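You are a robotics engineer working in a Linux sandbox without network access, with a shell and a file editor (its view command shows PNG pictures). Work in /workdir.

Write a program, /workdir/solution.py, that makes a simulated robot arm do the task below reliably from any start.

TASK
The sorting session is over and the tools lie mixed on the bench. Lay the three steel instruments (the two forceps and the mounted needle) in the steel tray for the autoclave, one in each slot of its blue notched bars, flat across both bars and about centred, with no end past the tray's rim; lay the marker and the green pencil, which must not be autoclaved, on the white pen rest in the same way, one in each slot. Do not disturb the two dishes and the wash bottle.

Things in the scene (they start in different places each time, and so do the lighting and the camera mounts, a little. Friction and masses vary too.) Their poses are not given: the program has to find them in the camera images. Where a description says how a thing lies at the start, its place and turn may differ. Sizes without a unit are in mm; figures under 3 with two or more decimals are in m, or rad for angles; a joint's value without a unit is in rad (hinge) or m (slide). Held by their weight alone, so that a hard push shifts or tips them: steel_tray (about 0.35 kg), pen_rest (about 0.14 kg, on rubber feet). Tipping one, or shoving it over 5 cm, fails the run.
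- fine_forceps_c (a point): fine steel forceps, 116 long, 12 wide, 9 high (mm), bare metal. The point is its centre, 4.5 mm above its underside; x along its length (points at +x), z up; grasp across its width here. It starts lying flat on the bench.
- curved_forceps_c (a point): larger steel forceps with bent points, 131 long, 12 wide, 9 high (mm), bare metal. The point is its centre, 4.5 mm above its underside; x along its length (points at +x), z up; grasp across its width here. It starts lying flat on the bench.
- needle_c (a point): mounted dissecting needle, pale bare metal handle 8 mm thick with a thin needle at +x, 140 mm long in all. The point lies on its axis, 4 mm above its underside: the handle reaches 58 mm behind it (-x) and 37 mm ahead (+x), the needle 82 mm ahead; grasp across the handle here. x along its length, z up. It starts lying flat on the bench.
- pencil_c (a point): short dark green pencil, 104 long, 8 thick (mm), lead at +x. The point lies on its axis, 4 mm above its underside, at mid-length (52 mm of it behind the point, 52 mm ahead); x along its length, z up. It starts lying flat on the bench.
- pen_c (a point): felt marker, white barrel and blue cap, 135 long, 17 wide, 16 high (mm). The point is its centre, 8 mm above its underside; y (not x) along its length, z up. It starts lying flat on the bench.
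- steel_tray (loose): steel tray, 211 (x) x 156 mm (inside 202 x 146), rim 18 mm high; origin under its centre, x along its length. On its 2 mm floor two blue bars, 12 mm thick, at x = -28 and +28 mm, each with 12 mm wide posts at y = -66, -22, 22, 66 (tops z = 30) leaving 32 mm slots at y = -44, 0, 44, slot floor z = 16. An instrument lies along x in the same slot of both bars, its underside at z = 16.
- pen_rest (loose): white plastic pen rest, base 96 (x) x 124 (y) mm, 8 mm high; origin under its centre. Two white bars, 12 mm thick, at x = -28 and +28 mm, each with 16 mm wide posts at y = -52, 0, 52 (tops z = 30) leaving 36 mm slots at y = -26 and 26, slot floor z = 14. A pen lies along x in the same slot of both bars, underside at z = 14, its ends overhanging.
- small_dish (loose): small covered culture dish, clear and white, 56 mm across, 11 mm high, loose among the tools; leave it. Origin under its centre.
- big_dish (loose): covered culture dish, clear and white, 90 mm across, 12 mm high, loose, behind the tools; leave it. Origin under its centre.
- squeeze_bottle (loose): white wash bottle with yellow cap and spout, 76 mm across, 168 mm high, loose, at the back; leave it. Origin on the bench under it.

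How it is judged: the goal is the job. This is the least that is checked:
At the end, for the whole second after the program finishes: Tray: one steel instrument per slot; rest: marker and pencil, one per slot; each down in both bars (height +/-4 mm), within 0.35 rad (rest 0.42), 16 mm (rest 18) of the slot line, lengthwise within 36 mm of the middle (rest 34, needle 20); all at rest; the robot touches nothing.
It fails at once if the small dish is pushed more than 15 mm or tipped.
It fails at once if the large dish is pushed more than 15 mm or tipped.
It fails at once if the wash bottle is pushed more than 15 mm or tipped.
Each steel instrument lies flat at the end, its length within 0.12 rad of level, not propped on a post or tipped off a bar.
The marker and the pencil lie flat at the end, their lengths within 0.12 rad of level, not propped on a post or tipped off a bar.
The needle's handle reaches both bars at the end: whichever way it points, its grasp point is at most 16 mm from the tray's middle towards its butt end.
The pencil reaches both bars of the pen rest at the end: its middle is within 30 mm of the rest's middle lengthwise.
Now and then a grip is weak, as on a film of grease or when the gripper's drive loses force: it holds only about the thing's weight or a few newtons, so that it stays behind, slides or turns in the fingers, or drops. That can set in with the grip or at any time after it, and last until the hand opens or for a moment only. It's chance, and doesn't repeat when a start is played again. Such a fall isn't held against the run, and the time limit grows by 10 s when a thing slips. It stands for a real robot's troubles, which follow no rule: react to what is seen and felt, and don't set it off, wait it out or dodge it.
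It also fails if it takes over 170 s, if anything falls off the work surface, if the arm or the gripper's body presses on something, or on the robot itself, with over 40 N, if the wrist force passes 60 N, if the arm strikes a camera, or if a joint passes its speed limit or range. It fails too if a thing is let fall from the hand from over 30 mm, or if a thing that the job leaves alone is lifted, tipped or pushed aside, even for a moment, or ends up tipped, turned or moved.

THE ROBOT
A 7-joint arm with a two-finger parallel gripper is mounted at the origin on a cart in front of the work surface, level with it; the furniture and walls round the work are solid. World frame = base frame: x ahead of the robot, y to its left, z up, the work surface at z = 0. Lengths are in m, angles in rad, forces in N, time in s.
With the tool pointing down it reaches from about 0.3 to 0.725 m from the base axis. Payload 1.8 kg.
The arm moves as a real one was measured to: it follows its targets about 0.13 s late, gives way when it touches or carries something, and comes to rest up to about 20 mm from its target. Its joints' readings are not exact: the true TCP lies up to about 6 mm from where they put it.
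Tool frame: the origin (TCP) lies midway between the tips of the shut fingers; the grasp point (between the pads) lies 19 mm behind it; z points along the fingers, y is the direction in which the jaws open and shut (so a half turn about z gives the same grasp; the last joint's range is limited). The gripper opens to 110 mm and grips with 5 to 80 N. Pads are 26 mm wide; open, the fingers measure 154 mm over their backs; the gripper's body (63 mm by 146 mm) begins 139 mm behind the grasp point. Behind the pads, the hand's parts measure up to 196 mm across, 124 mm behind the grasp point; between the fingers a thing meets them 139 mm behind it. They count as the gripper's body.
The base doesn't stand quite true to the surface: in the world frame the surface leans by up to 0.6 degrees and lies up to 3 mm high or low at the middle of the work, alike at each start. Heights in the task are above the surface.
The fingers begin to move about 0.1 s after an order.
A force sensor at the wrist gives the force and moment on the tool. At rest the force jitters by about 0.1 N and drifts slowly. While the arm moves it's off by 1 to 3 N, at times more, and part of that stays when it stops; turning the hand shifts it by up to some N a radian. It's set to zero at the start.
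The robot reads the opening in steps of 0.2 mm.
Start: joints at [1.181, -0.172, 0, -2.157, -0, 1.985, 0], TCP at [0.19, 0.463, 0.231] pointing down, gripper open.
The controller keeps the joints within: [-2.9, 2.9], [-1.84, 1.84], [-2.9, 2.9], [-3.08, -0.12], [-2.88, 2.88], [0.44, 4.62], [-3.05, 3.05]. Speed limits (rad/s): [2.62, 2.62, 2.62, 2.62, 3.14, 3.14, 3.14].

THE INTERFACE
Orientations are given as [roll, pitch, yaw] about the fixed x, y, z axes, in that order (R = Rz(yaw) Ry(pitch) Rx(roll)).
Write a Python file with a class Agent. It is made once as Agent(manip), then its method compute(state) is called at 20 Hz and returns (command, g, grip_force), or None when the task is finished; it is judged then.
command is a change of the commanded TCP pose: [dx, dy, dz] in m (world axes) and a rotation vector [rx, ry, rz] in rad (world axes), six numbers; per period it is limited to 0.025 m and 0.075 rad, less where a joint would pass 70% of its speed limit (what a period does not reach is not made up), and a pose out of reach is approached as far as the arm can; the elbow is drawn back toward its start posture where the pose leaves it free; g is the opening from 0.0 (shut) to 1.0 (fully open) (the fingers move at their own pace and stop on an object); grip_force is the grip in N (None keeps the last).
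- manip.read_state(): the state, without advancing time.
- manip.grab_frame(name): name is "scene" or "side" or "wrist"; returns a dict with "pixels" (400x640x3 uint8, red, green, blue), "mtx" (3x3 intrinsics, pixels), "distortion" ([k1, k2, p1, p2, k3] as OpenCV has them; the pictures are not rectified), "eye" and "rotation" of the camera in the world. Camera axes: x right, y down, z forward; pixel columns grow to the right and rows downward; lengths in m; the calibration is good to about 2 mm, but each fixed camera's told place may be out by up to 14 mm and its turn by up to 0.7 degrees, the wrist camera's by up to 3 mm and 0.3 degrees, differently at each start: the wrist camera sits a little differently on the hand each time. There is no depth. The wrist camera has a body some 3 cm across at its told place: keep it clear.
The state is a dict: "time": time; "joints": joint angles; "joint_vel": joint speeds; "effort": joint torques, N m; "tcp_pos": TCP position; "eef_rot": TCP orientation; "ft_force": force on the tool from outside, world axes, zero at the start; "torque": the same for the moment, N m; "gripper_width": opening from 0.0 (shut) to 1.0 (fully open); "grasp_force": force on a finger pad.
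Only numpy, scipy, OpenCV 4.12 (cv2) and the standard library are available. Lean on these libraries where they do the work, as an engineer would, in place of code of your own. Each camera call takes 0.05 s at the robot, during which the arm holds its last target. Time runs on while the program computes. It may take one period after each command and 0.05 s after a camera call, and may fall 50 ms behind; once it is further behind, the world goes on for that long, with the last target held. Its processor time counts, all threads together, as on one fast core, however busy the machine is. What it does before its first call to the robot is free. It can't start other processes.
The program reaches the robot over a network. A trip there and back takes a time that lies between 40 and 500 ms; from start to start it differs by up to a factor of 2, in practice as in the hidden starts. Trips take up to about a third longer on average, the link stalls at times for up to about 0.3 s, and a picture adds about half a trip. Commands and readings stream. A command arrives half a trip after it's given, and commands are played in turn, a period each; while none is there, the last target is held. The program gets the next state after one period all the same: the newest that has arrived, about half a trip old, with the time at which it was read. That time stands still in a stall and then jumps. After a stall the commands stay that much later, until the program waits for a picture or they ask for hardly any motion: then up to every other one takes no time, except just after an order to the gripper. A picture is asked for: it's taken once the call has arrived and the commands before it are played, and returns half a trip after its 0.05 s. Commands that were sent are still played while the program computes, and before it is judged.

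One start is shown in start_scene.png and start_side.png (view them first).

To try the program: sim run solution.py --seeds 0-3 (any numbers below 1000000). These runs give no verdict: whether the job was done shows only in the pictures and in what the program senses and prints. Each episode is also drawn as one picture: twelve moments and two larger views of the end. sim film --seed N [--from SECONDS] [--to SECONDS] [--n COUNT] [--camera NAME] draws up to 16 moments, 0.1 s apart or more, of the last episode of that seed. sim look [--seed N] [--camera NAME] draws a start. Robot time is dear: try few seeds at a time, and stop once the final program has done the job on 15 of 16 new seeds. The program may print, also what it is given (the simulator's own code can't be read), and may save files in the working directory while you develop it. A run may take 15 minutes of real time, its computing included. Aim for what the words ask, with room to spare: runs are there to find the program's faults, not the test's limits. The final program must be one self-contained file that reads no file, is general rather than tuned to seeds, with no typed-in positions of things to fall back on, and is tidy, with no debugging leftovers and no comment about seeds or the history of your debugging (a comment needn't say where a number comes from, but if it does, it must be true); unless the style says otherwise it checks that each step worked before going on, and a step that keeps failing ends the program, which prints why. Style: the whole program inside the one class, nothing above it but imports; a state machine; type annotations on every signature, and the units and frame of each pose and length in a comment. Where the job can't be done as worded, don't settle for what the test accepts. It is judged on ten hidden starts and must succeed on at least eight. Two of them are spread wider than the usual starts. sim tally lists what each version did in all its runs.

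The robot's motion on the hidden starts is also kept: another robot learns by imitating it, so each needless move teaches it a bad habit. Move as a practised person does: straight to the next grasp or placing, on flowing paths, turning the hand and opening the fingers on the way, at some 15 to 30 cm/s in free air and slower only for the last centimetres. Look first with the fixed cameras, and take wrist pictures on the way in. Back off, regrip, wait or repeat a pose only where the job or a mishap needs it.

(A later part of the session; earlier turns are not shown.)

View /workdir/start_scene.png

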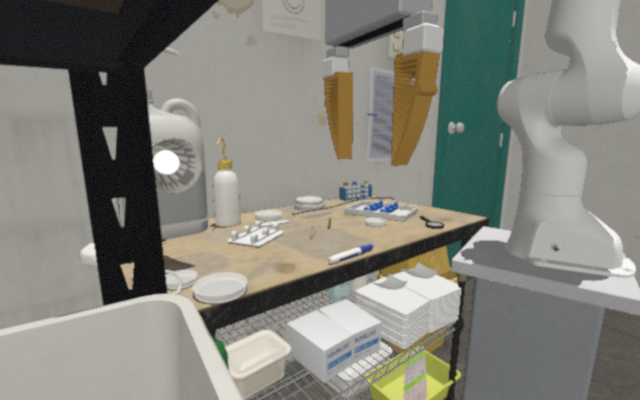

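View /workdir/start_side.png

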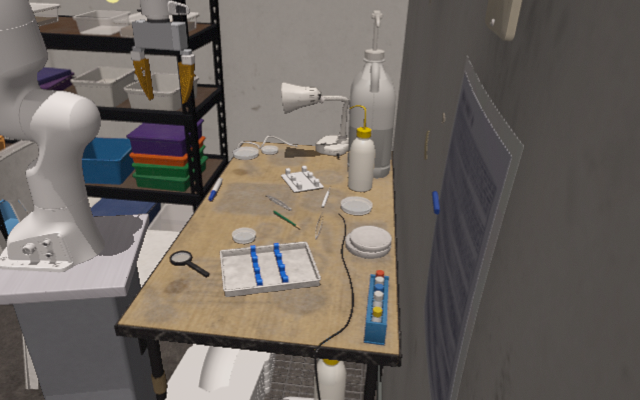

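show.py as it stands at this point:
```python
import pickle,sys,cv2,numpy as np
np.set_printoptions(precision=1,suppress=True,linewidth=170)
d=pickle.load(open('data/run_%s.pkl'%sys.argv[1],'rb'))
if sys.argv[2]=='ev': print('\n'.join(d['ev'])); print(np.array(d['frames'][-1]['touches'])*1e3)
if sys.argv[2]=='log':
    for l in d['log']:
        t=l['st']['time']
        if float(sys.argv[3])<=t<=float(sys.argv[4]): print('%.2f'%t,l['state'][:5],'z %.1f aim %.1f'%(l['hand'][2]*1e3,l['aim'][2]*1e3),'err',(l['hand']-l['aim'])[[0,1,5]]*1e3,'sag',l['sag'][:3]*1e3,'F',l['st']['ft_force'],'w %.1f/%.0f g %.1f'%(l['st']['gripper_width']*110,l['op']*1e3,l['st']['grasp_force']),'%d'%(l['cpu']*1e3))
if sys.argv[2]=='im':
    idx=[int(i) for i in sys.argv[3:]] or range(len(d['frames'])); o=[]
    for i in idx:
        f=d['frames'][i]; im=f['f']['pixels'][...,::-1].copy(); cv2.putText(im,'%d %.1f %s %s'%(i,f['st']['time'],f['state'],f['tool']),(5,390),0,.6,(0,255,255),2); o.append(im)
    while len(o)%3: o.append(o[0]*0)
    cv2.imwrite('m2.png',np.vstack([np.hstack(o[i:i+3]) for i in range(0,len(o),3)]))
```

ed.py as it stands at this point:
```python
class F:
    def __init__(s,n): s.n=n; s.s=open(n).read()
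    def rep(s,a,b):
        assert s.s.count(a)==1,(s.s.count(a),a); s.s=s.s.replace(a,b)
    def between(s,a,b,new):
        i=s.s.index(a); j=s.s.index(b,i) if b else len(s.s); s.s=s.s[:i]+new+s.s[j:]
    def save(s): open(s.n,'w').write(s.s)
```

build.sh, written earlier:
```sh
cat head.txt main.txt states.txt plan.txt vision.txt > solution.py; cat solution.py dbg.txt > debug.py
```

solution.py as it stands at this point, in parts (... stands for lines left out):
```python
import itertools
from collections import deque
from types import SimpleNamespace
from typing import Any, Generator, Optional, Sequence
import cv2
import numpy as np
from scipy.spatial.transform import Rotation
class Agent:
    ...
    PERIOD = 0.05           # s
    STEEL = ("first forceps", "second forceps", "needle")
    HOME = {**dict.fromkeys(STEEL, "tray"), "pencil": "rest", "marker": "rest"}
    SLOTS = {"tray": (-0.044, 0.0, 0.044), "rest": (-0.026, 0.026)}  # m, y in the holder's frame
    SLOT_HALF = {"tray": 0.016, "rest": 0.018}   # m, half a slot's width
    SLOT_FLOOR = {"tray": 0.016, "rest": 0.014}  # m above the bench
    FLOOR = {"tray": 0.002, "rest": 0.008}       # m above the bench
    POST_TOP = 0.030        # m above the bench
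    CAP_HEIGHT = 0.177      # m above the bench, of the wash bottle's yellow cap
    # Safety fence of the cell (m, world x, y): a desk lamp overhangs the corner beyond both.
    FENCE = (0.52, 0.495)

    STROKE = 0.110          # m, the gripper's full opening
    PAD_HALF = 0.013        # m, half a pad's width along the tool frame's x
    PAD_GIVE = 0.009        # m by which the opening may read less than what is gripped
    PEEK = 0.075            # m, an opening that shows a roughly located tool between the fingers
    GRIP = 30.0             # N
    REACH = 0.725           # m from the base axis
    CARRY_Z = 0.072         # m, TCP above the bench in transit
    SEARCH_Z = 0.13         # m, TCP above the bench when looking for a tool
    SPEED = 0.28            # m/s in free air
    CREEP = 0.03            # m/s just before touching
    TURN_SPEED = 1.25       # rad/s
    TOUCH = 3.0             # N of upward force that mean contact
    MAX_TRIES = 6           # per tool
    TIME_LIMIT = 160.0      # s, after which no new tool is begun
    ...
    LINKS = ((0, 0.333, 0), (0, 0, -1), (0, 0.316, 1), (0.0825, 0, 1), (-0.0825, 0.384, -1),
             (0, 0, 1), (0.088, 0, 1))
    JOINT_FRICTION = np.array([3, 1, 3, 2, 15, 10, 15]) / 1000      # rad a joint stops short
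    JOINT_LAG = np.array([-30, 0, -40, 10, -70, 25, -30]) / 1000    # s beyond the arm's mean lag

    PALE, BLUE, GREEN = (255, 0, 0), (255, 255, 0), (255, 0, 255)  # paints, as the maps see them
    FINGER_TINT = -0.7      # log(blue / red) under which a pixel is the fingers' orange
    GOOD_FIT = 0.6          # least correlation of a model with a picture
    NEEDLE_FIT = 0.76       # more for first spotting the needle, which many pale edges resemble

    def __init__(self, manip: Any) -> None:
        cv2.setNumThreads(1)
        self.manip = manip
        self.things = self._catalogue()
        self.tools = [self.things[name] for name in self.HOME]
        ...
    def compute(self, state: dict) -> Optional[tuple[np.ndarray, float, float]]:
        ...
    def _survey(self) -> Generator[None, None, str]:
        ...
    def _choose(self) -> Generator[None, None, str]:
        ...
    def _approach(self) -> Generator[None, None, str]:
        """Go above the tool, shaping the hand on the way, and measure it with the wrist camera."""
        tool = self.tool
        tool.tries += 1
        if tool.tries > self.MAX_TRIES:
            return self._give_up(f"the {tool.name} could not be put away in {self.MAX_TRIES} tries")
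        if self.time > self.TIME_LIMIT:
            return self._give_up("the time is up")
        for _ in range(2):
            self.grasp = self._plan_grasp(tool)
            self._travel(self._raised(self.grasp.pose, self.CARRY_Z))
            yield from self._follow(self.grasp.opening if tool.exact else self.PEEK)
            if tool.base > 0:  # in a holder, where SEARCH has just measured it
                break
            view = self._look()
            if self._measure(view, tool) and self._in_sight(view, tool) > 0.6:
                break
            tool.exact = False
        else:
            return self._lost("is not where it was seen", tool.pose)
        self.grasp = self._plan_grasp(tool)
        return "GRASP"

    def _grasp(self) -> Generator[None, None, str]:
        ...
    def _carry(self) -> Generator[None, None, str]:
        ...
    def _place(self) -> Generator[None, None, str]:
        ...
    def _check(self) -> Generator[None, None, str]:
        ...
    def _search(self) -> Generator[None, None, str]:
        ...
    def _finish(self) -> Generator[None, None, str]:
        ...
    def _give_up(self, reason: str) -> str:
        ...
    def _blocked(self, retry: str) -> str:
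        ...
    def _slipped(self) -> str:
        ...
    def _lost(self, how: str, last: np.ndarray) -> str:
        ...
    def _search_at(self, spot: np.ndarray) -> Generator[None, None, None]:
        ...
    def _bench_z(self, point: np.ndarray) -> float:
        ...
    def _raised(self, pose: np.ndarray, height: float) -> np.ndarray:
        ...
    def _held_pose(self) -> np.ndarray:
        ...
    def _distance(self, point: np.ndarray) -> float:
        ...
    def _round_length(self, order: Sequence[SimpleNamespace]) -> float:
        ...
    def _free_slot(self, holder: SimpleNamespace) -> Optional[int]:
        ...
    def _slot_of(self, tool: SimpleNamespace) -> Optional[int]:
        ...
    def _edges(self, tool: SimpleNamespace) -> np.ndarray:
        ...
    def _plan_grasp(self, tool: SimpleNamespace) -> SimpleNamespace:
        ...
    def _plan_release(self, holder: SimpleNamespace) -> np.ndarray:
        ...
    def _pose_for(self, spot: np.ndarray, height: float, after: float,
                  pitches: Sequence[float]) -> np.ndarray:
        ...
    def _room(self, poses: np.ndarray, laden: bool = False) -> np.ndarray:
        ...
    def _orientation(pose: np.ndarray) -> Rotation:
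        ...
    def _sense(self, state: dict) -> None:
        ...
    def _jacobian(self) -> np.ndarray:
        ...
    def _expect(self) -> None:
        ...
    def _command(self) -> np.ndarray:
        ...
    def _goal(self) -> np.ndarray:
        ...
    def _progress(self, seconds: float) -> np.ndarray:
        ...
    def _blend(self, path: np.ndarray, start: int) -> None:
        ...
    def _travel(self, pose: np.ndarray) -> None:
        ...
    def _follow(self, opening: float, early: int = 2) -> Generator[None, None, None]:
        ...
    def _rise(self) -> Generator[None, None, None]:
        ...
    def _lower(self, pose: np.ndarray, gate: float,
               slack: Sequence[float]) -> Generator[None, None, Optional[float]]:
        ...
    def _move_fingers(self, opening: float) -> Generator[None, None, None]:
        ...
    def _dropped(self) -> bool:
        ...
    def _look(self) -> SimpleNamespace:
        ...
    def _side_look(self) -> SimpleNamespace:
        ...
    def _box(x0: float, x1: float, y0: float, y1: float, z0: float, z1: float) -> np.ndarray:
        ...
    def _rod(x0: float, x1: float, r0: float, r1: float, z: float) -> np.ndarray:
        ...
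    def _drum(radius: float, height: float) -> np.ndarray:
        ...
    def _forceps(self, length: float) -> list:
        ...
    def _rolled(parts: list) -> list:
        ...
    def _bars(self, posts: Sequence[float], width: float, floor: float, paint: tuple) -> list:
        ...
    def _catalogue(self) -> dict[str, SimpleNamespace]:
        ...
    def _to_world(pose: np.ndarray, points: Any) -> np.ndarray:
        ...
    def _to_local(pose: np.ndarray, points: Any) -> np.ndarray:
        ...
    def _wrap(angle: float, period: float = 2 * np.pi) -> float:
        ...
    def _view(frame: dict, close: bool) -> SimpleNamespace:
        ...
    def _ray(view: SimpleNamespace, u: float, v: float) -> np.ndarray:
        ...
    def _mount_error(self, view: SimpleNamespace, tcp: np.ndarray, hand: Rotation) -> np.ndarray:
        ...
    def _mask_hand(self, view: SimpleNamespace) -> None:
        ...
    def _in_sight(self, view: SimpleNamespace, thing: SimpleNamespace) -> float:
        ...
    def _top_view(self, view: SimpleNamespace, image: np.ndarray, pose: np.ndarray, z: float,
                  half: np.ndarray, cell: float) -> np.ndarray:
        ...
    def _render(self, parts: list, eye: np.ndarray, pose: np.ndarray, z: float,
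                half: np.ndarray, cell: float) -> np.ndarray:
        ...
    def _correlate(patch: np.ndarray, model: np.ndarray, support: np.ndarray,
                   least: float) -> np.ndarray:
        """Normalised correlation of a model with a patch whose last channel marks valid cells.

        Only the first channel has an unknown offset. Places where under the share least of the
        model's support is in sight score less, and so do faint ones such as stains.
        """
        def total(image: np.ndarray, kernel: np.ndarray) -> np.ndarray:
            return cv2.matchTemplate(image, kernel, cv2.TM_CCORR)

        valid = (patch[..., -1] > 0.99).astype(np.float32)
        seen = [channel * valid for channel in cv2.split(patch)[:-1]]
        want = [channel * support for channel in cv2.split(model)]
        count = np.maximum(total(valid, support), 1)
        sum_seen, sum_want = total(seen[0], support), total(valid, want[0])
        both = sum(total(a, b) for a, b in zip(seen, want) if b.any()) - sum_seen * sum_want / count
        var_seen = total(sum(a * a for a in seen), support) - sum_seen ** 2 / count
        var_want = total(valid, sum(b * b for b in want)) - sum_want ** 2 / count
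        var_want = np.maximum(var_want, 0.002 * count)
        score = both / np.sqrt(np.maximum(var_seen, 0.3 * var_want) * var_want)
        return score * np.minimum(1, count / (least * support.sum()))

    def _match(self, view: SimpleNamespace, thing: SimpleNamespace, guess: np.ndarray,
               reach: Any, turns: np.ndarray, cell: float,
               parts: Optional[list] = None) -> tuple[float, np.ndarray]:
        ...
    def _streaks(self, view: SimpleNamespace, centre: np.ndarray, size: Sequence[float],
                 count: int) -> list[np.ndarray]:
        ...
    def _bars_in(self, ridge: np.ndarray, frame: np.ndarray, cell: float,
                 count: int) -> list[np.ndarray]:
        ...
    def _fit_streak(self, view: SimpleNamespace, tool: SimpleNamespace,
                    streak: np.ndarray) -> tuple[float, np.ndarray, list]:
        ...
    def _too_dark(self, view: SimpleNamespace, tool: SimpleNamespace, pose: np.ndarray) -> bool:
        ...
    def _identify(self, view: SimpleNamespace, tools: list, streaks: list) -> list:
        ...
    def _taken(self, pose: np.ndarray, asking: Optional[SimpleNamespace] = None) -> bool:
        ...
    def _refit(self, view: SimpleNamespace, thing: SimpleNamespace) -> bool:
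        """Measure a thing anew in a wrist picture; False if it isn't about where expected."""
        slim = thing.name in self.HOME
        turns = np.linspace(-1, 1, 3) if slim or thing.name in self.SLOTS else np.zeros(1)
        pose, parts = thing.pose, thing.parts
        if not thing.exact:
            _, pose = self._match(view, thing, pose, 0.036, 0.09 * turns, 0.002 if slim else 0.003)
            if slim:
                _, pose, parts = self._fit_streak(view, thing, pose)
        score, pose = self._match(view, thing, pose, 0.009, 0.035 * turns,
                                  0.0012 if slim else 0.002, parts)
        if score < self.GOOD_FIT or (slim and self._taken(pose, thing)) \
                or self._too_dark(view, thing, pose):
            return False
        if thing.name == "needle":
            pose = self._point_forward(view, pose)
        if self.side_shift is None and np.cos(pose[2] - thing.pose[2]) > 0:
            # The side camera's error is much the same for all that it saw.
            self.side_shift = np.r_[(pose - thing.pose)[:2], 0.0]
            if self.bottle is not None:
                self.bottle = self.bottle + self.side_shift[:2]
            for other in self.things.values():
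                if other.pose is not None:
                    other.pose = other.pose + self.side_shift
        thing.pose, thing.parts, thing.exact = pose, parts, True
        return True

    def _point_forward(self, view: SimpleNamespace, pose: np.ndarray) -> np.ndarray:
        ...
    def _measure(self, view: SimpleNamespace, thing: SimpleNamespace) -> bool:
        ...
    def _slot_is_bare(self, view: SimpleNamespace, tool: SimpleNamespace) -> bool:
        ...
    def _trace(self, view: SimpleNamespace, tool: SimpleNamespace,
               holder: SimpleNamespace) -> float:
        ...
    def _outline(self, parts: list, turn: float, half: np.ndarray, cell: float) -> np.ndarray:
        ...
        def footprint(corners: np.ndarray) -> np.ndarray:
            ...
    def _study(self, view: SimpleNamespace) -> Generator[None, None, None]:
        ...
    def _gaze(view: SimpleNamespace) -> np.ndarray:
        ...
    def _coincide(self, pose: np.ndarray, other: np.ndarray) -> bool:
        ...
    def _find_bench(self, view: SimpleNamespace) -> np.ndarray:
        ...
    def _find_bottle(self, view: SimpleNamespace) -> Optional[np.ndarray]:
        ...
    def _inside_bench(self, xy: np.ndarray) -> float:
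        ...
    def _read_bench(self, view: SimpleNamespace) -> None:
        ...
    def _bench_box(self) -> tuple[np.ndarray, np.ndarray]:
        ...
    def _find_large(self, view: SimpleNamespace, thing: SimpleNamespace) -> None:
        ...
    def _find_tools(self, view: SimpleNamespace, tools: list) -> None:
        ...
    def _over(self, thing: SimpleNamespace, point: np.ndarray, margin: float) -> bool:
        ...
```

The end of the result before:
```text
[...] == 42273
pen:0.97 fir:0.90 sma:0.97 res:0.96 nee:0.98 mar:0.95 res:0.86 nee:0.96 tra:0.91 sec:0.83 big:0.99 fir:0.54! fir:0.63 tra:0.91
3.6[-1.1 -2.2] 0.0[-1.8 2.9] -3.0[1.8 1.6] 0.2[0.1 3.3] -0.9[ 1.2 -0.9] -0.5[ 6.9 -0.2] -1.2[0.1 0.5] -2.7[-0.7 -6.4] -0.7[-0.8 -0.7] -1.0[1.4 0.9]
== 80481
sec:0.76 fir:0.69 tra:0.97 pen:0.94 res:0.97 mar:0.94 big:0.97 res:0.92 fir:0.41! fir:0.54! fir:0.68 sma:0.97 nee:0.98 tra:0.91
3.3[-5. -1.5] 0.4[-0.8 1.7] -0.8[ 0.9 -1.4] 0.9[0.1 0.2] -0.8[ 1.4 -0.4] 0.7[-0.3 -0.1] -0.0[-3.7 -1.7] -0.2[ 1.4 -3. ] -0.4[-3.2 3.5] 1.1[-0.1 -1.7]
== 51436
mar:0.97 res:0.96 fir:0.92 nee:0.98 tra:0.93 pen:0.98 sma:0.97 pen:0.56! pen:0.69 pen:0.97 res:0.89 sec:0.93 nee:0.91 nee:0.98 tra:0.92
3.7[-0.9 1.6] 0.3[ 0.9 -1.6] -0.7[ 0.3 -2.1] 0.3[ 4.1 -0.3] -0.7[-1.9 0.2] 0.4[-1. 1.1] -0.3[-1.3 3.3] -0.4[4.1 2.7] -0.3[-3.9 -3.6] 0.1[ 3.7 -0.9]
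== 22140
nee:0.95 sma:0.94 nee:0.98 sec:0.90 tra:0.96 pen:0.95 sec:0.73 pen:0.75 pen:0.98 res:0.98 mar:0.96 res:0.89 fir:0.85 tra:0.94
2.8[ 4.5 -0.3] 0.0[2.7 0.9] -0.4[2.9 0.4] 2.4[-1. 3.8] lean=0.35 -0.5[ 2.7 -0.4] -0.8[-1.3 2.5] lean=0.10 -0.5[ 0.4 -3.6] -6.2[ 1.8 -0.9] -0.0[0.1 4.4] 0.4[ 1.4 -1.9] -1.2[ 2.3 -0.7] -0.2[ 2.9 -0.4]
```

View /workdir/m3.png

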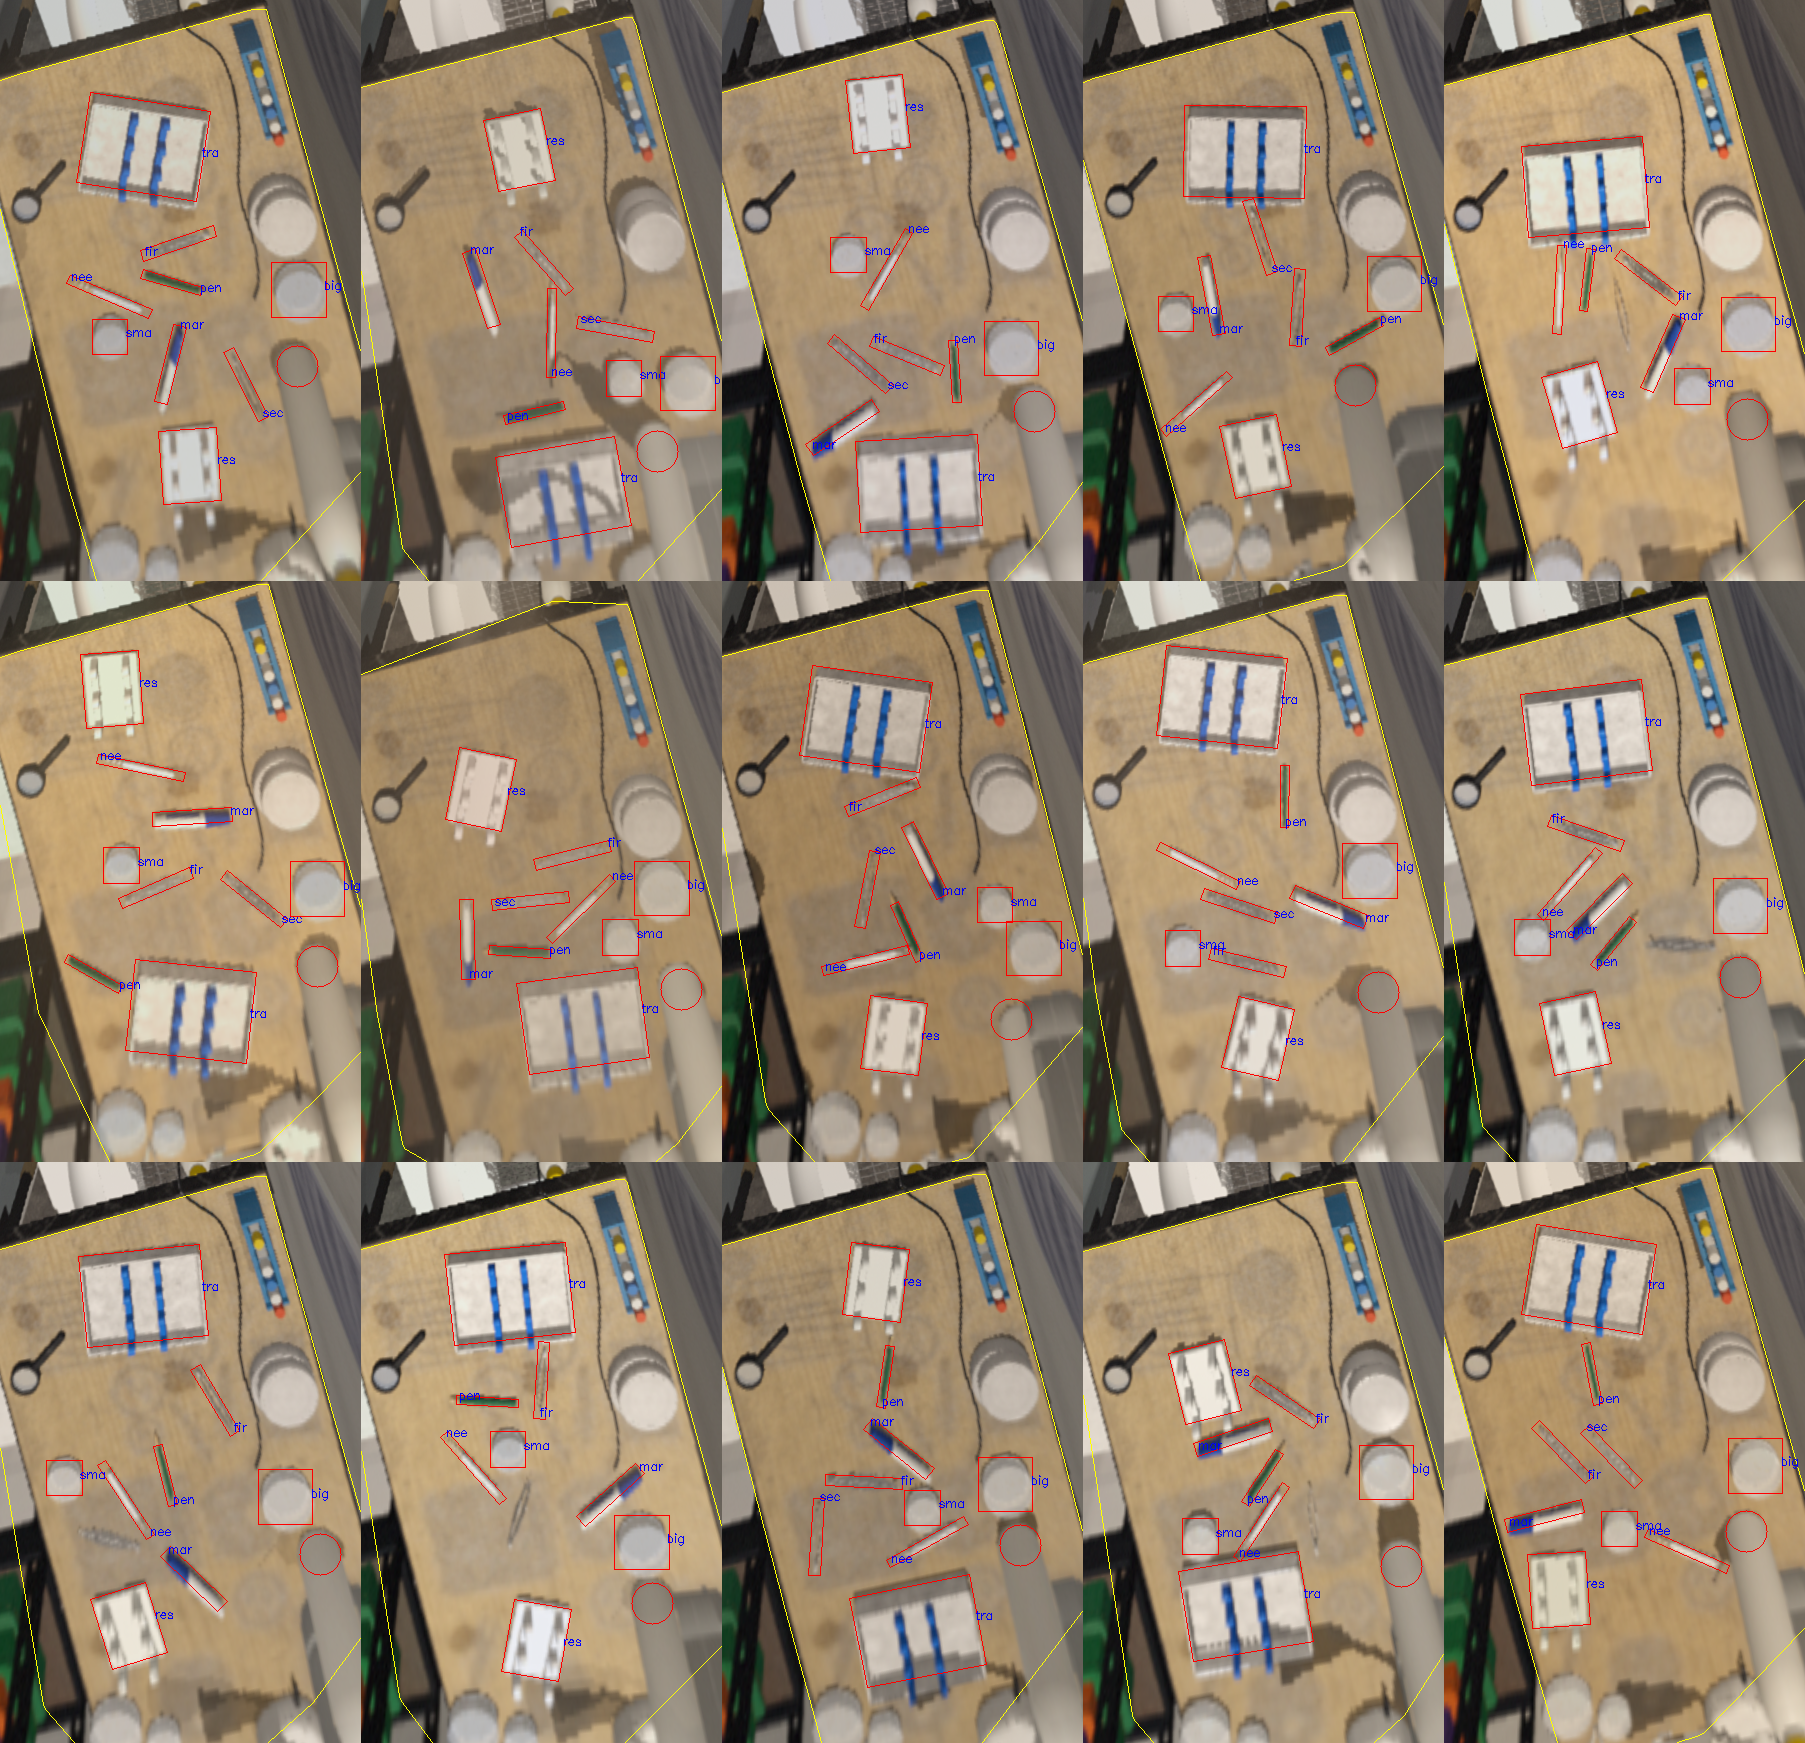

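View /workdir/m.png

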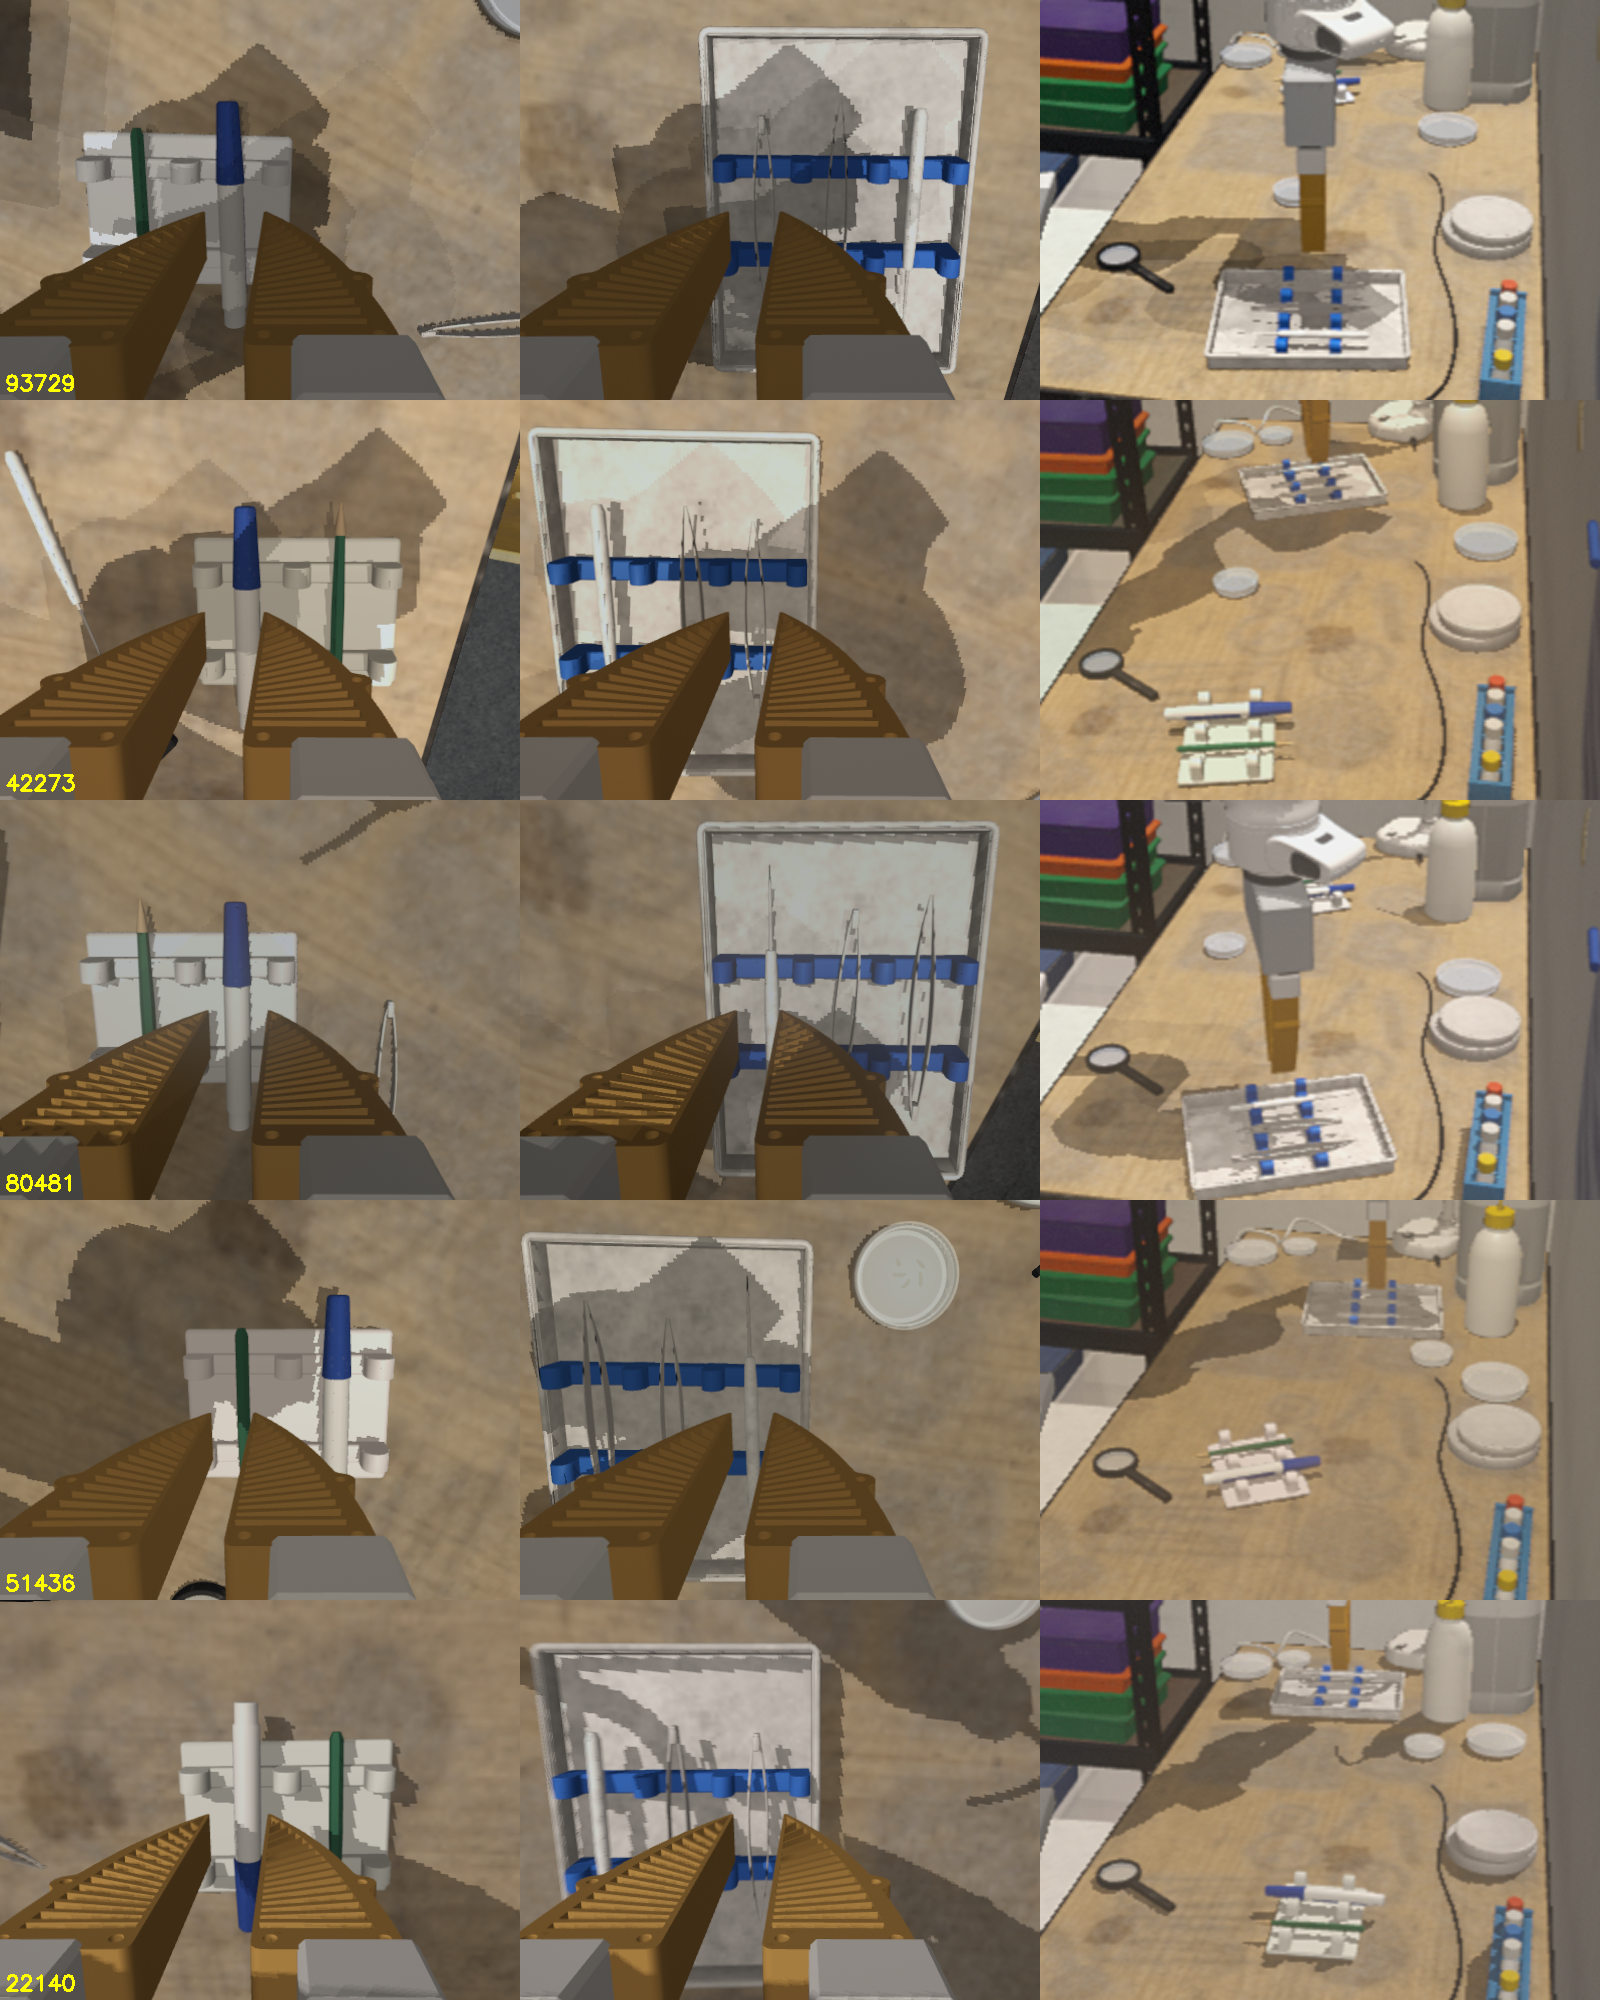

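```bash
cd /workdir; python3 show.py 42273 ev | grep -E "PLACE|lower"; python3 - <<'E'
import pickle,numpy as np
np.set_printoptions(precision=1,suppress=True)
L=pickle.load(open('data/run_42273.pkl','rb'))['log']
for l in L[::3]:
    if l['state']=='PLACE' and 18<l['st']['time']<35: print('%.2f'%l['st']['time'],round(l['hand'][2]*1e3),round(l['aim'][2]*1e3),(l['hand']-l['aim'])[:2]*1e3,l['sag'][:3]*1e3,l['st']['ft_force'],round(l['st']['grasp_force']))
from ed import F
f=F('vision.txt'); f.rep("0.3 * var_want","0.2 * var_want"); f.rep("if score < self.GOOD_FIT or","if score < self.FAIR_FIT or"); f.save()
f=F('main.txt'); f.rep("    GOOD_FIT = 0.6          # least correlation of a model with a picture\n","    FAIR_FIT = 0.55         # least correlation of a model with a picture, where it is expected\n    GOOD_FIT = 0.6          # and where it could be anywhere\n"); f.rep("PEEK = 0.075 ","PEEK = 0.065 "); f.rep("shows a roughly located tool","shows the whole tool"); f.save()
f=F('states.txt'); f.rep("self.grasp.opening if tool.exact else self.PEEK","self.grasp.opening if tool.base > 0 else self.PEEK"); f.save()
E
sh build.sh; awk 'length>100{print FILENAME": "FNR}' solution.py; wc -l solution.py; sed -n 1,330p solution.py
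```

```text
4.89   lower high=3.6 miss=[-1.1 -2.2] lean=0.00
8.03 PLACE pencil hand=[ 0.393 -0.229  0.085 -0.012] w=5.3
10.12   lower high=0.0 miss=[-1.8  2.9] lean=0.00
14.15   lower high=-3.0 miss=[1.8 1.6] lean=0.00
15.87 PLACE marker hand=[ 0.483 -0.123  0.073 -0.071] w=12.3
17.57   lower high=0.2 miss=[0.1 3.3] lean=0.00
21.48   lower high=-0.9 miss=[ 1.2 -0.9] lean=0.00
24.85 PLACE needle hand=[0.536 0.393 0.076 0.111] w=5.1
26.26   lower high=-0.5 miss=[ 6.9 -0.2] lean=0.00
30.00   lower high=-1.2 miss=[0.1 0.5] lean=0.00
31.62 PLACE second forceps hand=[0.589 0.266 0.075 0.386] w=11.1
33.07   lower high=-2.7 miss=[-0.7 -6.4] lean=0.00
36.48   lower high=-0.7 miss=[-0.8 -0.7] lean=0.00
37.92 PLACE first forceps hand=[ 0.51   0.21   0.091 -0.188] w=7.9
39.73   lower high=-1.0 miss=[1.4 0.9] lean=0.00
24.94 73 70 [-6.7  1.1] [-7.5 -2.5  0.6] [-1.3  4.6 -0.2] 30
25.11 71 51 [-3.2 -0.1] [-7.8 -1.2 -0.5] [-0.5  2.5 -0.5] 30
25.26 68 34 [-0.1 -1.2] [-7.3 -0.7 -1.5] [-0.3  3.3  1. ] 30
25.40 57 28 [3.4 2. ] [-6.6 -0.5 -2.4] [-0.3  3.1  0.4] 30
25.56 37 23 [4.  2.8] [-6.  -0.  -3.4] [-0.9  2.5 -1.3] 30
25.71 25 19 [3.8 1.6] [-5.5  0.1 -4.2] [-0.8  3.3 -0.9] 30
25.85 23 14 [4.7 0.9] [-5.4  0.2 -4.5] [-1.3  3.  -0.4] 30
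26.01 22 10 [6.1 0.8] [-5.4  0.2 -4.5] [-0.9  3.   0.3] 30
26.06 21 5 [6.2 0.6] [-5.4  0.2 -4.5] [-1.1  2.9  0.4] 30
26.29 20 19 [6.9 0.6] [-5.4  0.2 -4.5] [-2.4  2.4  6.6] 30
26.45 20 19 [7.3 0.7] [-5.4  0.2 -4.5] [-2.5  2.8  7.7] 30
26.61 21 19 [7.8 0.6] [-5.4  0.2 -4.5] [-1.1  3.2  0.6] 3
31.67 74 73 [ 30.8 -69.1] [-1.   8.2 -4.8] [-1.   3.6 -0.5] 4
31.81 74 58 [ 16.5 -48.3] [-1.1 10.5 -5.3] [-0.6  4.3 -0.6] 4
31.97 74 37 [  1.9 -19.6] [-1.7 11.5 -5.5] [-1.7  4.9 -0.5] 4
32.11 69 29 [-3.9 -4.7] [-2.5 11.5 -5.5] [-2.5  3.7 -0.2] 4
32.26 52 24 [-2.6 -4.3] [-2.9 11.4 -5.5] [-0.3  2.8  0.2] 4
32.42 33 20 [ -0.6 -10.1] [-2.9  9.5 -5.6] [-1.4  2.2 -1.3] 4
32.56 25 15 [ -0.  -11.3] [-2.8  7.4 -5.8] [-1.6  3.2 -1.1] 4
32.72 24 11 [  0.4 -10.4] [-2.8  6.9 -5.8] [-1.1  2.3  0.1] 4
32.86 22 6 [ 0.4 -8.5] [-2.8  6.9 -5.8] [-1.2  2.5 -0.6] 4
32.99 19 2 [-0.1 -6.8] [-2.8  6.9 -5.8] [-1.5  2.7  0.6] 4
33.16 18 17 [ 0.3 -6.3] [-2.8  6.9 -5.8] [-2.   2.5  5. ] 30
33.31 18 17 [ 0.3 -6.3] [-2.8  6.9 -5.8] [-1.4  2.8  2.3] 19
solution.py: 477
solution.py: 584
solution.py: 1159
1295 solution.py
import itertools
from collections import deque
from types import SimpleNamespace
from typing import Any, Generator, Optional, Sequence

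import cv2
import numpy as np
from scipy.spatial.transform import Rotation


class Agent:
    """Lays the steel instruments in the tray, and the marker and the pencil on the pen rest.

    A state machine runs SURVEY, then CHOOSE, APPROACH, GRASP, CARRY and PLACE for each tool,
    CHECK when a holder is full, SEARCH when a tool is not where it should be, and FINISH. A
    state is a generator that yields once per control period and returns the next state's name.

    Lengths are in m and angles in rad unless a comment says mm. "World" is the robot's base
    frame. A thing's pose is (x, y, yaw) in the world. A hand pose is the TCP's (x, y, z) in the
    world, the hand's tilt about the world's x and y axes, and its yaw.
    """

    PERIOD = 0.05           # s
    STEEL = ("first forceps", "second forceps", "needle")
    HOME = {**dict.fromkeys(STEEL, "tray"), "pencil": "rest", "marker": "rest"}
    SLOTS = {"tray": (-0.044, 0.0, 0.044), "rest": (-0.026, 0.026)}  # m, y in the holder's frame
    SLOT_HALF = {"tray": 0.016, "rest": 0.018}   # m, half a slot's width
    SLOT_FLOOR = {"tray": 0.016, "rest": 0.014}  # m above the bench
    FLOOR = {"tray": 0.002, "rest": 0.008}       # m above the bench
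    POST_TOP = 0.030        # m above the bench
    CAP_HEIGHT = 0.177      # m above the bench, of the wash bottle's yellow cap
    # Safety fence of the cell (m, world x, y): a desk lamp overhangs the corner beyond both.
    FENCE = (0.52, 0.495)

    STROKE = 0.110          # m, the gripper's full opening
    PAD_HALF = 0.013        # m, half a pad's width along the tool frame's x
    PAD_GIVE = 0.009        # m by which the opening may read less than what is gripped
    PEEK = 0.065            # m, an opening that shows the whole tool between the fingers
    GRIP = 30.0             # N
    REACH = 0.725           # m from the base axis
    CARRY_Z = 0.072         # m, TCP above the bench in transit
    SEARCH_Z = 0.13         # m, TCP above the bench when looking for a tool
    SPEED = 0.28            # m/s in free air
    CREEP = 0.03            # m/s just before touching
    TURN_SPEED = 1.25       # rad/s
    TOUCH = 3.0             # N of upward force that mean contact
    MAX_TRIES = 6           # per tool
    TIME_LIMIT = 160.0      # s, after which no new tool is begun

    # The arm's links: offset (m), rise (m) and twist (quarter turns), as modified DH parameters.
    LINKS = ((0, 0.333, 0), (0, 0, -1), (0, 0.316, 1), (0.0825, 0, 1), (-0.0825, 0.384, -1),
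             (0, 0, 1), (0.088, 0, 1))
    JOINT_FRICTION = np.array([3, 1, 3, 2, 15, 10, 15]) / 1000      # rad a joint stops short
    JOINT_LAG = np.array([-30, 0, -40, 10, -70, 25, -30]) / 1000    # s beyond the arm's mean lag

    PALE, BLUE, GREEN = (255, 0, 0), (255, 255, 0), (255, 0, 255)  # paints, as the maps see them
    FINGER_TINT = -0.7      # log(blue / red) under which a pixel is the fingers' orange
    FAIR_FIT = 0.55         # least correlation of a model with a picture, where it is expected
    GOOD_FIT = 0.6          # and where it could be anywhere
    NEEDLE_FIT = 0.76       # more for first spotting the needle, which many pale edges resemble

    def __init__(self, manip: Any) -> None:
        cv2.setNumThreads(1)
        self.manip = manip
        self.things = self._catalogue()
        self.tools = [self.things[name] for name in self.HOME]
        self.holders = [self.things[name] for name in self.SLOTS]
        self.outline = None          # corners of the bench top, m, world
        self.bottle = None           # the wash bottle's x, y, m, world
        self.touches = []            # TCP positions where the fingers met the bench, m, world
        self.side_shift = None       # correction of the side camera's told place, m, world
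        self.mount = np.zeros(3)     # correction of the wrist camera's told place, m, tool frame
        self.eye_in_hand = None      # the wrist camera's place, m, tool frame
        self.rot_in_hand = None      # rotation from the wrist camera's axes to the tool frame

        self.tool = None             # the tool being worked on
        self.grasp = None            # how it is to be taken
        self.holding = False
        self.hint = None             # where a lost tool was last known to be, m, world x, y
        self.berth = 0.012           # room kept round the hand, m

        self.time = 0.0              # s, of the newest reading
        self.hand = None             # measured hand pose
        self.width = self.STROKE     # measured opening, m
        self.force = np.zeros(3)     # N, world
        self.squeeze = 0.0           # N on a pad
        self.joints = None           # rad
        self.aim = None              # hand pose wanted now
        self.sent = None             # hand pose commanded
        self.wanted = None           # the aim, less the sag
        self.ideal = None            # hand pose of a lagging arm without friction
        self.pace = np.zeros(6)      # its change per half period
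        self.history = deque(maxlen=24)  # its hand poses in the last periods
        self.waits = []              # periods that each wrist picture took
        self.trip = 4                # periods that the network takes there and back
        self.backlog = 0.0           # periods by which stalls may have made the commands late
        self.heading = np.zeros(7)   # each joint's latest direction, -1 to 1
        self.sag = np.zeros(6)       # measured minus commanded hand pose, once settled
        self.in_air = True           # whether nothing but the arm's own errors holds it back
        self.plan = np.zeros((0, 6))  # changes of the aim for the coming periods
        self.opening = self.STROKE   # commanded opening, m
        self.chores = iter(())       # picture work spread over the periods

        self.states = {"SURVEY": self._survey, "CHOOSE": self._choose, "APPROACH": self._approach,
                       "GRASP": self._grasp, "CARRY": self._carry, "PLACE": self._place,
                       "CHECK": self._check, "SEARCH": self._search, "FINISH": self._finish}
        self.state = "SURVEY"
        self.activity = self.states[self.state]()

    def compute(self, state: dict) -> Optional[tuple[np.ndarray, float, float]]:
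        """Advance the state machine by one control period."""
        self._sense(state)
        next(self.chores, None)
        while True:
            try:
                next(self.activity)
                return self._command(), self.opening / self.STROKE, self.GRIP
            except StopIteration as end:
                self.state = end.value
                if self.state == "DONE":
                    return None
                self.activity = self.states[self.state]()

    # ------------------------------------------------------------------ states

    def _survey(self) -> Generator[None, None, str]:
        """Calibrate the wrist camera on the fingertips and read the bench from the side camera."""
        self.aim, self.wanted, self.ideal, self.sent = (self.hand.copy() for _ in range(4))
        self.history.extend([self.ideal] * self.history.maxlen)
        view = self._view(self.manip.grab_frame("wrist"), close=True)
        turn = self._orientation(self.hand)
        self.mount = self._mount_error(view, self.hand[:3], turn)
        self.eye_in_hand = turn.inv().apply(view.eye - self.hand[:3]) + self.mount
        self.rot_in_hand = turn.inv().as_matrix() @ view.rot
        for _ in range(3):
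            self._read_bench(self._side_look())
            if all(holder.pose is not None for holder in self.holders):
                return "CHOOSE"
            yield
        return self._give_up("the tray or the pen rest can't be seen")

    def _choose(self) -> Generator[None, None, str]:
        """Pick the tool that begins the shortest round through all that are left."""
        yield from self.chores
        left = [tool for tool in self.tools if tool.slot is None]
        if not left:
            print("All five tools lie in their slots.")
            return "FINISH"
        seen = [tool for tool in left if tool.pose is not None]
        if not seen:
            self.tool = left[0]
            return "SEARCH"
        self.tool = min(itertools.permutations(seen), key=self._round_length)[0]
        return "APPROACH"

    def _approach(self) -> Generator[None, None, str]:
        """Go above the tool, shaping the hand on the way, and measure it with the wrist camera."""
        tool = self.tool
        tool.tries += 1
        if tool.tries > self.MAX_TRIES:
            return self._give_up(f"the {tool.name} could not be put away in {self.MAX_TRIES} tries")
        if self.time > self.TIME_LIMIT:
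            return self._give_up("the time is up")
        for _ in range(2):
            self.grasp = self._plan_grasp(tool)
            self._travel(self._raised(self.grasp.pose, self.CARRY_Z))
            yield from self._follow(self.grasp.opening if tool.base > 0 else self.PEEK)
            if tool.base > 0:  # in a holder, where SEARCH has just measured it
                break
            view = self._look()
            if self._measure(view, tool) and self._in_sight(view, tool) > 0.6:
                break
            tool.exact = False
        else:
            return self._lost("is not where it was seen", tool.pose)
        self.grasp = self._plan_grasp(tool)
        return "GRASP"

    def _grasp(self) -> Generator[None, None, str]:
        """Lower the fingertips to the surface on both sides of the tool and close them."""
        tool, grasp = self.tool, self.grasp
        self.opening = grasp.opening
        top = self.POST_TOP if tool.base > 0 else tool.height  # m above the bench
        high = yield from self._lower(grasp.pose, top + 0.01, (0.006, grasp.slack))
        if high is None:
            return self._blocked("APPROACH")
        self.aim[2] -= np.hypot(*grasp.pose[3:5]) * (grasp.opening - tool.width) / 2
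        yield from self._move_fingers(0.0)
        if not max(0.0012, tool.width - self.PAD_GIVE) < self.width < tool.width + 0.004:
            print(f"{self.time:.1f} s: the fingers did not close on the {tool.name}; trying again.")
            yield from self._move_fingers(max(grasp.opening, self.width + 0.006))
            tool.exact = False
            return "APPROACH" if tool.base == 0 else self._lost("may have moved", tool.pose)
        if grasp.floor == tool.base == 0 and abs(high) < (0.006 if self.touches else 0.012):
            self.touches.append(self.hand[:3] - [0, 0, self.PAD_HALF * abs(grasp.pitch)])
        if tool.origin is None:
            tool.origin = tool.pose
            if "forceps" in tool.name:  # should they fall, they may land on their side
                tool.variants = [tool.parts, self._rolled(tool.parts)]
        grasp.ahead = self._to_local(self.hand[[0, 1, 5]], tool.pose[:2])[0]
        grasp.turn = np.pi * round((tool.pose[2] - self.hand[5]) / np.pi)
        self.holding = True
        return "CARRY"

    def _carry(self) -> Generator[None, None, str]:
        """Take the tool to a free slot, feeling all the way that it is still held."""
        tool, grasp = self.tool, self.grasp
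        holder = self.things[self.HOME[tool.name]]
        # A tool that could only be taken far from its middle goes back to the bench first.
        grasp.slot = self._free_slot(holder) if abs(grasp.ahead) < 0.015 else None
        self._travel(self._raised(self._plan_release(holder), self.CARRY_Z))
        look = grasp.slot is not None and not holder.visited
        yield from self._follow(0.0, 2 if look else 6)
        if self._dropped():
            return self._slipped()
        if look:
            holder.visited = any(self._measure(self._look(), holder) for _ in range(2))
            if not holder.visited:
                tool.tries += 1
                if tool.tries > self.MAX_TRIES:
                    return self._give_up(f"the {holder.name} is not where it was seen")
                self._find_large(self._side_look(), holder)
                return "CARRY"
        return "PLACE"

    def _place(self) -> Generator[None, None, str]:
        """Lower the tool until the bars are felt to bear it, and let go."""
        tool, grasp = self.tool, self.grasp
        holder = self.things[self.HOME[tool.name]]
        high = yield from self._lower(self._plan_release(holder), 0.024, (0.005, 0.005))
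        if self._dropped():
            return self._slipped()
        if high is None or high > (0.022 if grasp.retried else 0.008):
            grasp.retried, holder.visited = True, False
            return self._blocked("CARRY")
        tool.pose, self.holding = self._held_pose(), False
        yield from self._move_fingers(tool.width + 0.014)
        if grasp.slot is None:
            tool.base, tool.exact = 0.0, False
            return "APPROACH"
        if high > 0.008:
            return self._lost("was set down above its slot's floor", tool.pose)
        tool.slot, tool.base = grasp.slot, self.SLOT_FLOOR[holder.name]
        return "CHECK"

    def _check(self) -> Generator[None, None, str]:
        """On leaving a full holder, see that each of its tools shows in its slot."""
        holder = self.things[self.HOME[self.tool.name]]
        if self._free_slot(holder) is not None:
            return "CHOOSE"
        yield from self._rise()
        view = self._look()
        self._measure(view, holder)
        for tool in self.tools:
            if self.HOME[tool.name] == holder.name and self._slot_is_bare(view, tool):
                self.tool = tool
                return self._lost("does not show in its slot", tool.pose)
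        return "CHOOSE"

    def _search(self) -> Generator[None, None, str]:
        """Look for the tool where it was lost, then with the side camera, then along the bench."""
        tool, spot, self.hint = self.tool, self.hint, None
        tool.searches += 1
        if tool.searches > self.MAX_TRIES:
            return self._give_up(f"the {tool.name} keeps getting lost")
        if spot is not None:
            yield from self._search_at(spot)
            if tool.base > 0 and np.linalg.norm(tool.pose[:2] - spot) > 0.05:
                # Its height in a holder is unsure, so it must be seen from straight above.
                spot, tool.pose, tool.base, tool.exact = tool.pose[:2], None, 0.0, False
                yield from self._search_at(spot)
        if tool.pose is None and not tool.side_tried:
            tool.side_tried = True
            self._find_tools(self._side_look(), [tool])
        ends = sorted((holder.pose[:2] for holder in self.holders), key=self._distance)  # m, world
        for share in (0.25, 0.75, 1.0, 0.0):
            if tool.pose is None and self.time < self.TIME_LIMIT:
                yield from self._search_at(ends[0] + share * (ends[1] - ends[0]))
        if tool.pose is None:
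            return self._give_up(f"the {tool.name} can't be found")
        tool.slot = self._slot_of(tool)
        if tool.slot is None:
            return "APPROACH"
        print(f"{self.time:.1f} s: the {tool.name} lies well in a slot.")
        return "CHECK"

    def _finish(self) -> Generator[None, None, str]:
        """Come to rest clear of everything."""
        yield from self._rise()
        return "DONE"

    # ------------------------------------------------------------------ mishaps

    def _give_up(self, reason: str) -> str:
        """Say why the job ends early; returns the next state."""
        print(f"Stopping: {reason}.")
        return "FINISH"

    def _blocked(self, retry: str) -> str:
        """Allow more room after something has stopped the hand; returns the next state."""
        print(f"{self.time:.1f} s: something is in the way of the {self.tool.name}.")
        self.berth += 0.01
        self.tool.tries += 1
        return retry if self.tool.tries <= self.MAX_TRIES else self._give_up("the way is blocked")

    def _slipped(self) -> str:
        """Brake because the tool has left the fingers; returns the next state."""
        tool = self.tool
        self.holding, self.opening = False, self.grasp.opening
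        self.plan = self.plan[:6] * np.linspace(1, 0, 6)[:len(self.plan), None]
        if tool.base == 0 and np.linalg.norm((self.hand - self.grasp.pose)[:3]) < 0.03:
            print(f"{self.time:.1f} s: the {tool.name} stayed behind; taking it again.")
            tool.exact = False
            return "APPROACH"
        return self._lost("slipped out", self._held_pose())

    def _lost(self, how: str, last: np.ndarray) -> str:
        """Forget where the tool is, given its last world pose; returns the next state."""
        tool = self.tool
        print(f"{self.time:.1f} s: the {tool.name} {how}; looking for it.")
        self.hint, tool.last_yaw = last[:2], last[2]
        tool.pose, tool.exact, tool.slot, tool.base = None, False, None, 0.0
        return "SEARCH"

    def _search_at(self, spot: np.ndarray) -> Generator[None, None, None]:
        """Look for the tool round a spot (m, world x, y), on the bench and in the holders."""
        tool, yaw = self.tool, self._goal()[5]
        xy = self._to_world(np.r_[spot, yaw], [-0.04, 0])  # m, world: the spot clears the fingers
        xy *= np.clip(np.linalg.norm(xy), 0.33, self.REACH - 0.04) / np.linalg.norm(xy)
        pose = self._raised(np.r_[xy, 0, 0, 0, yaw], self.SEARCH_Z)
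```

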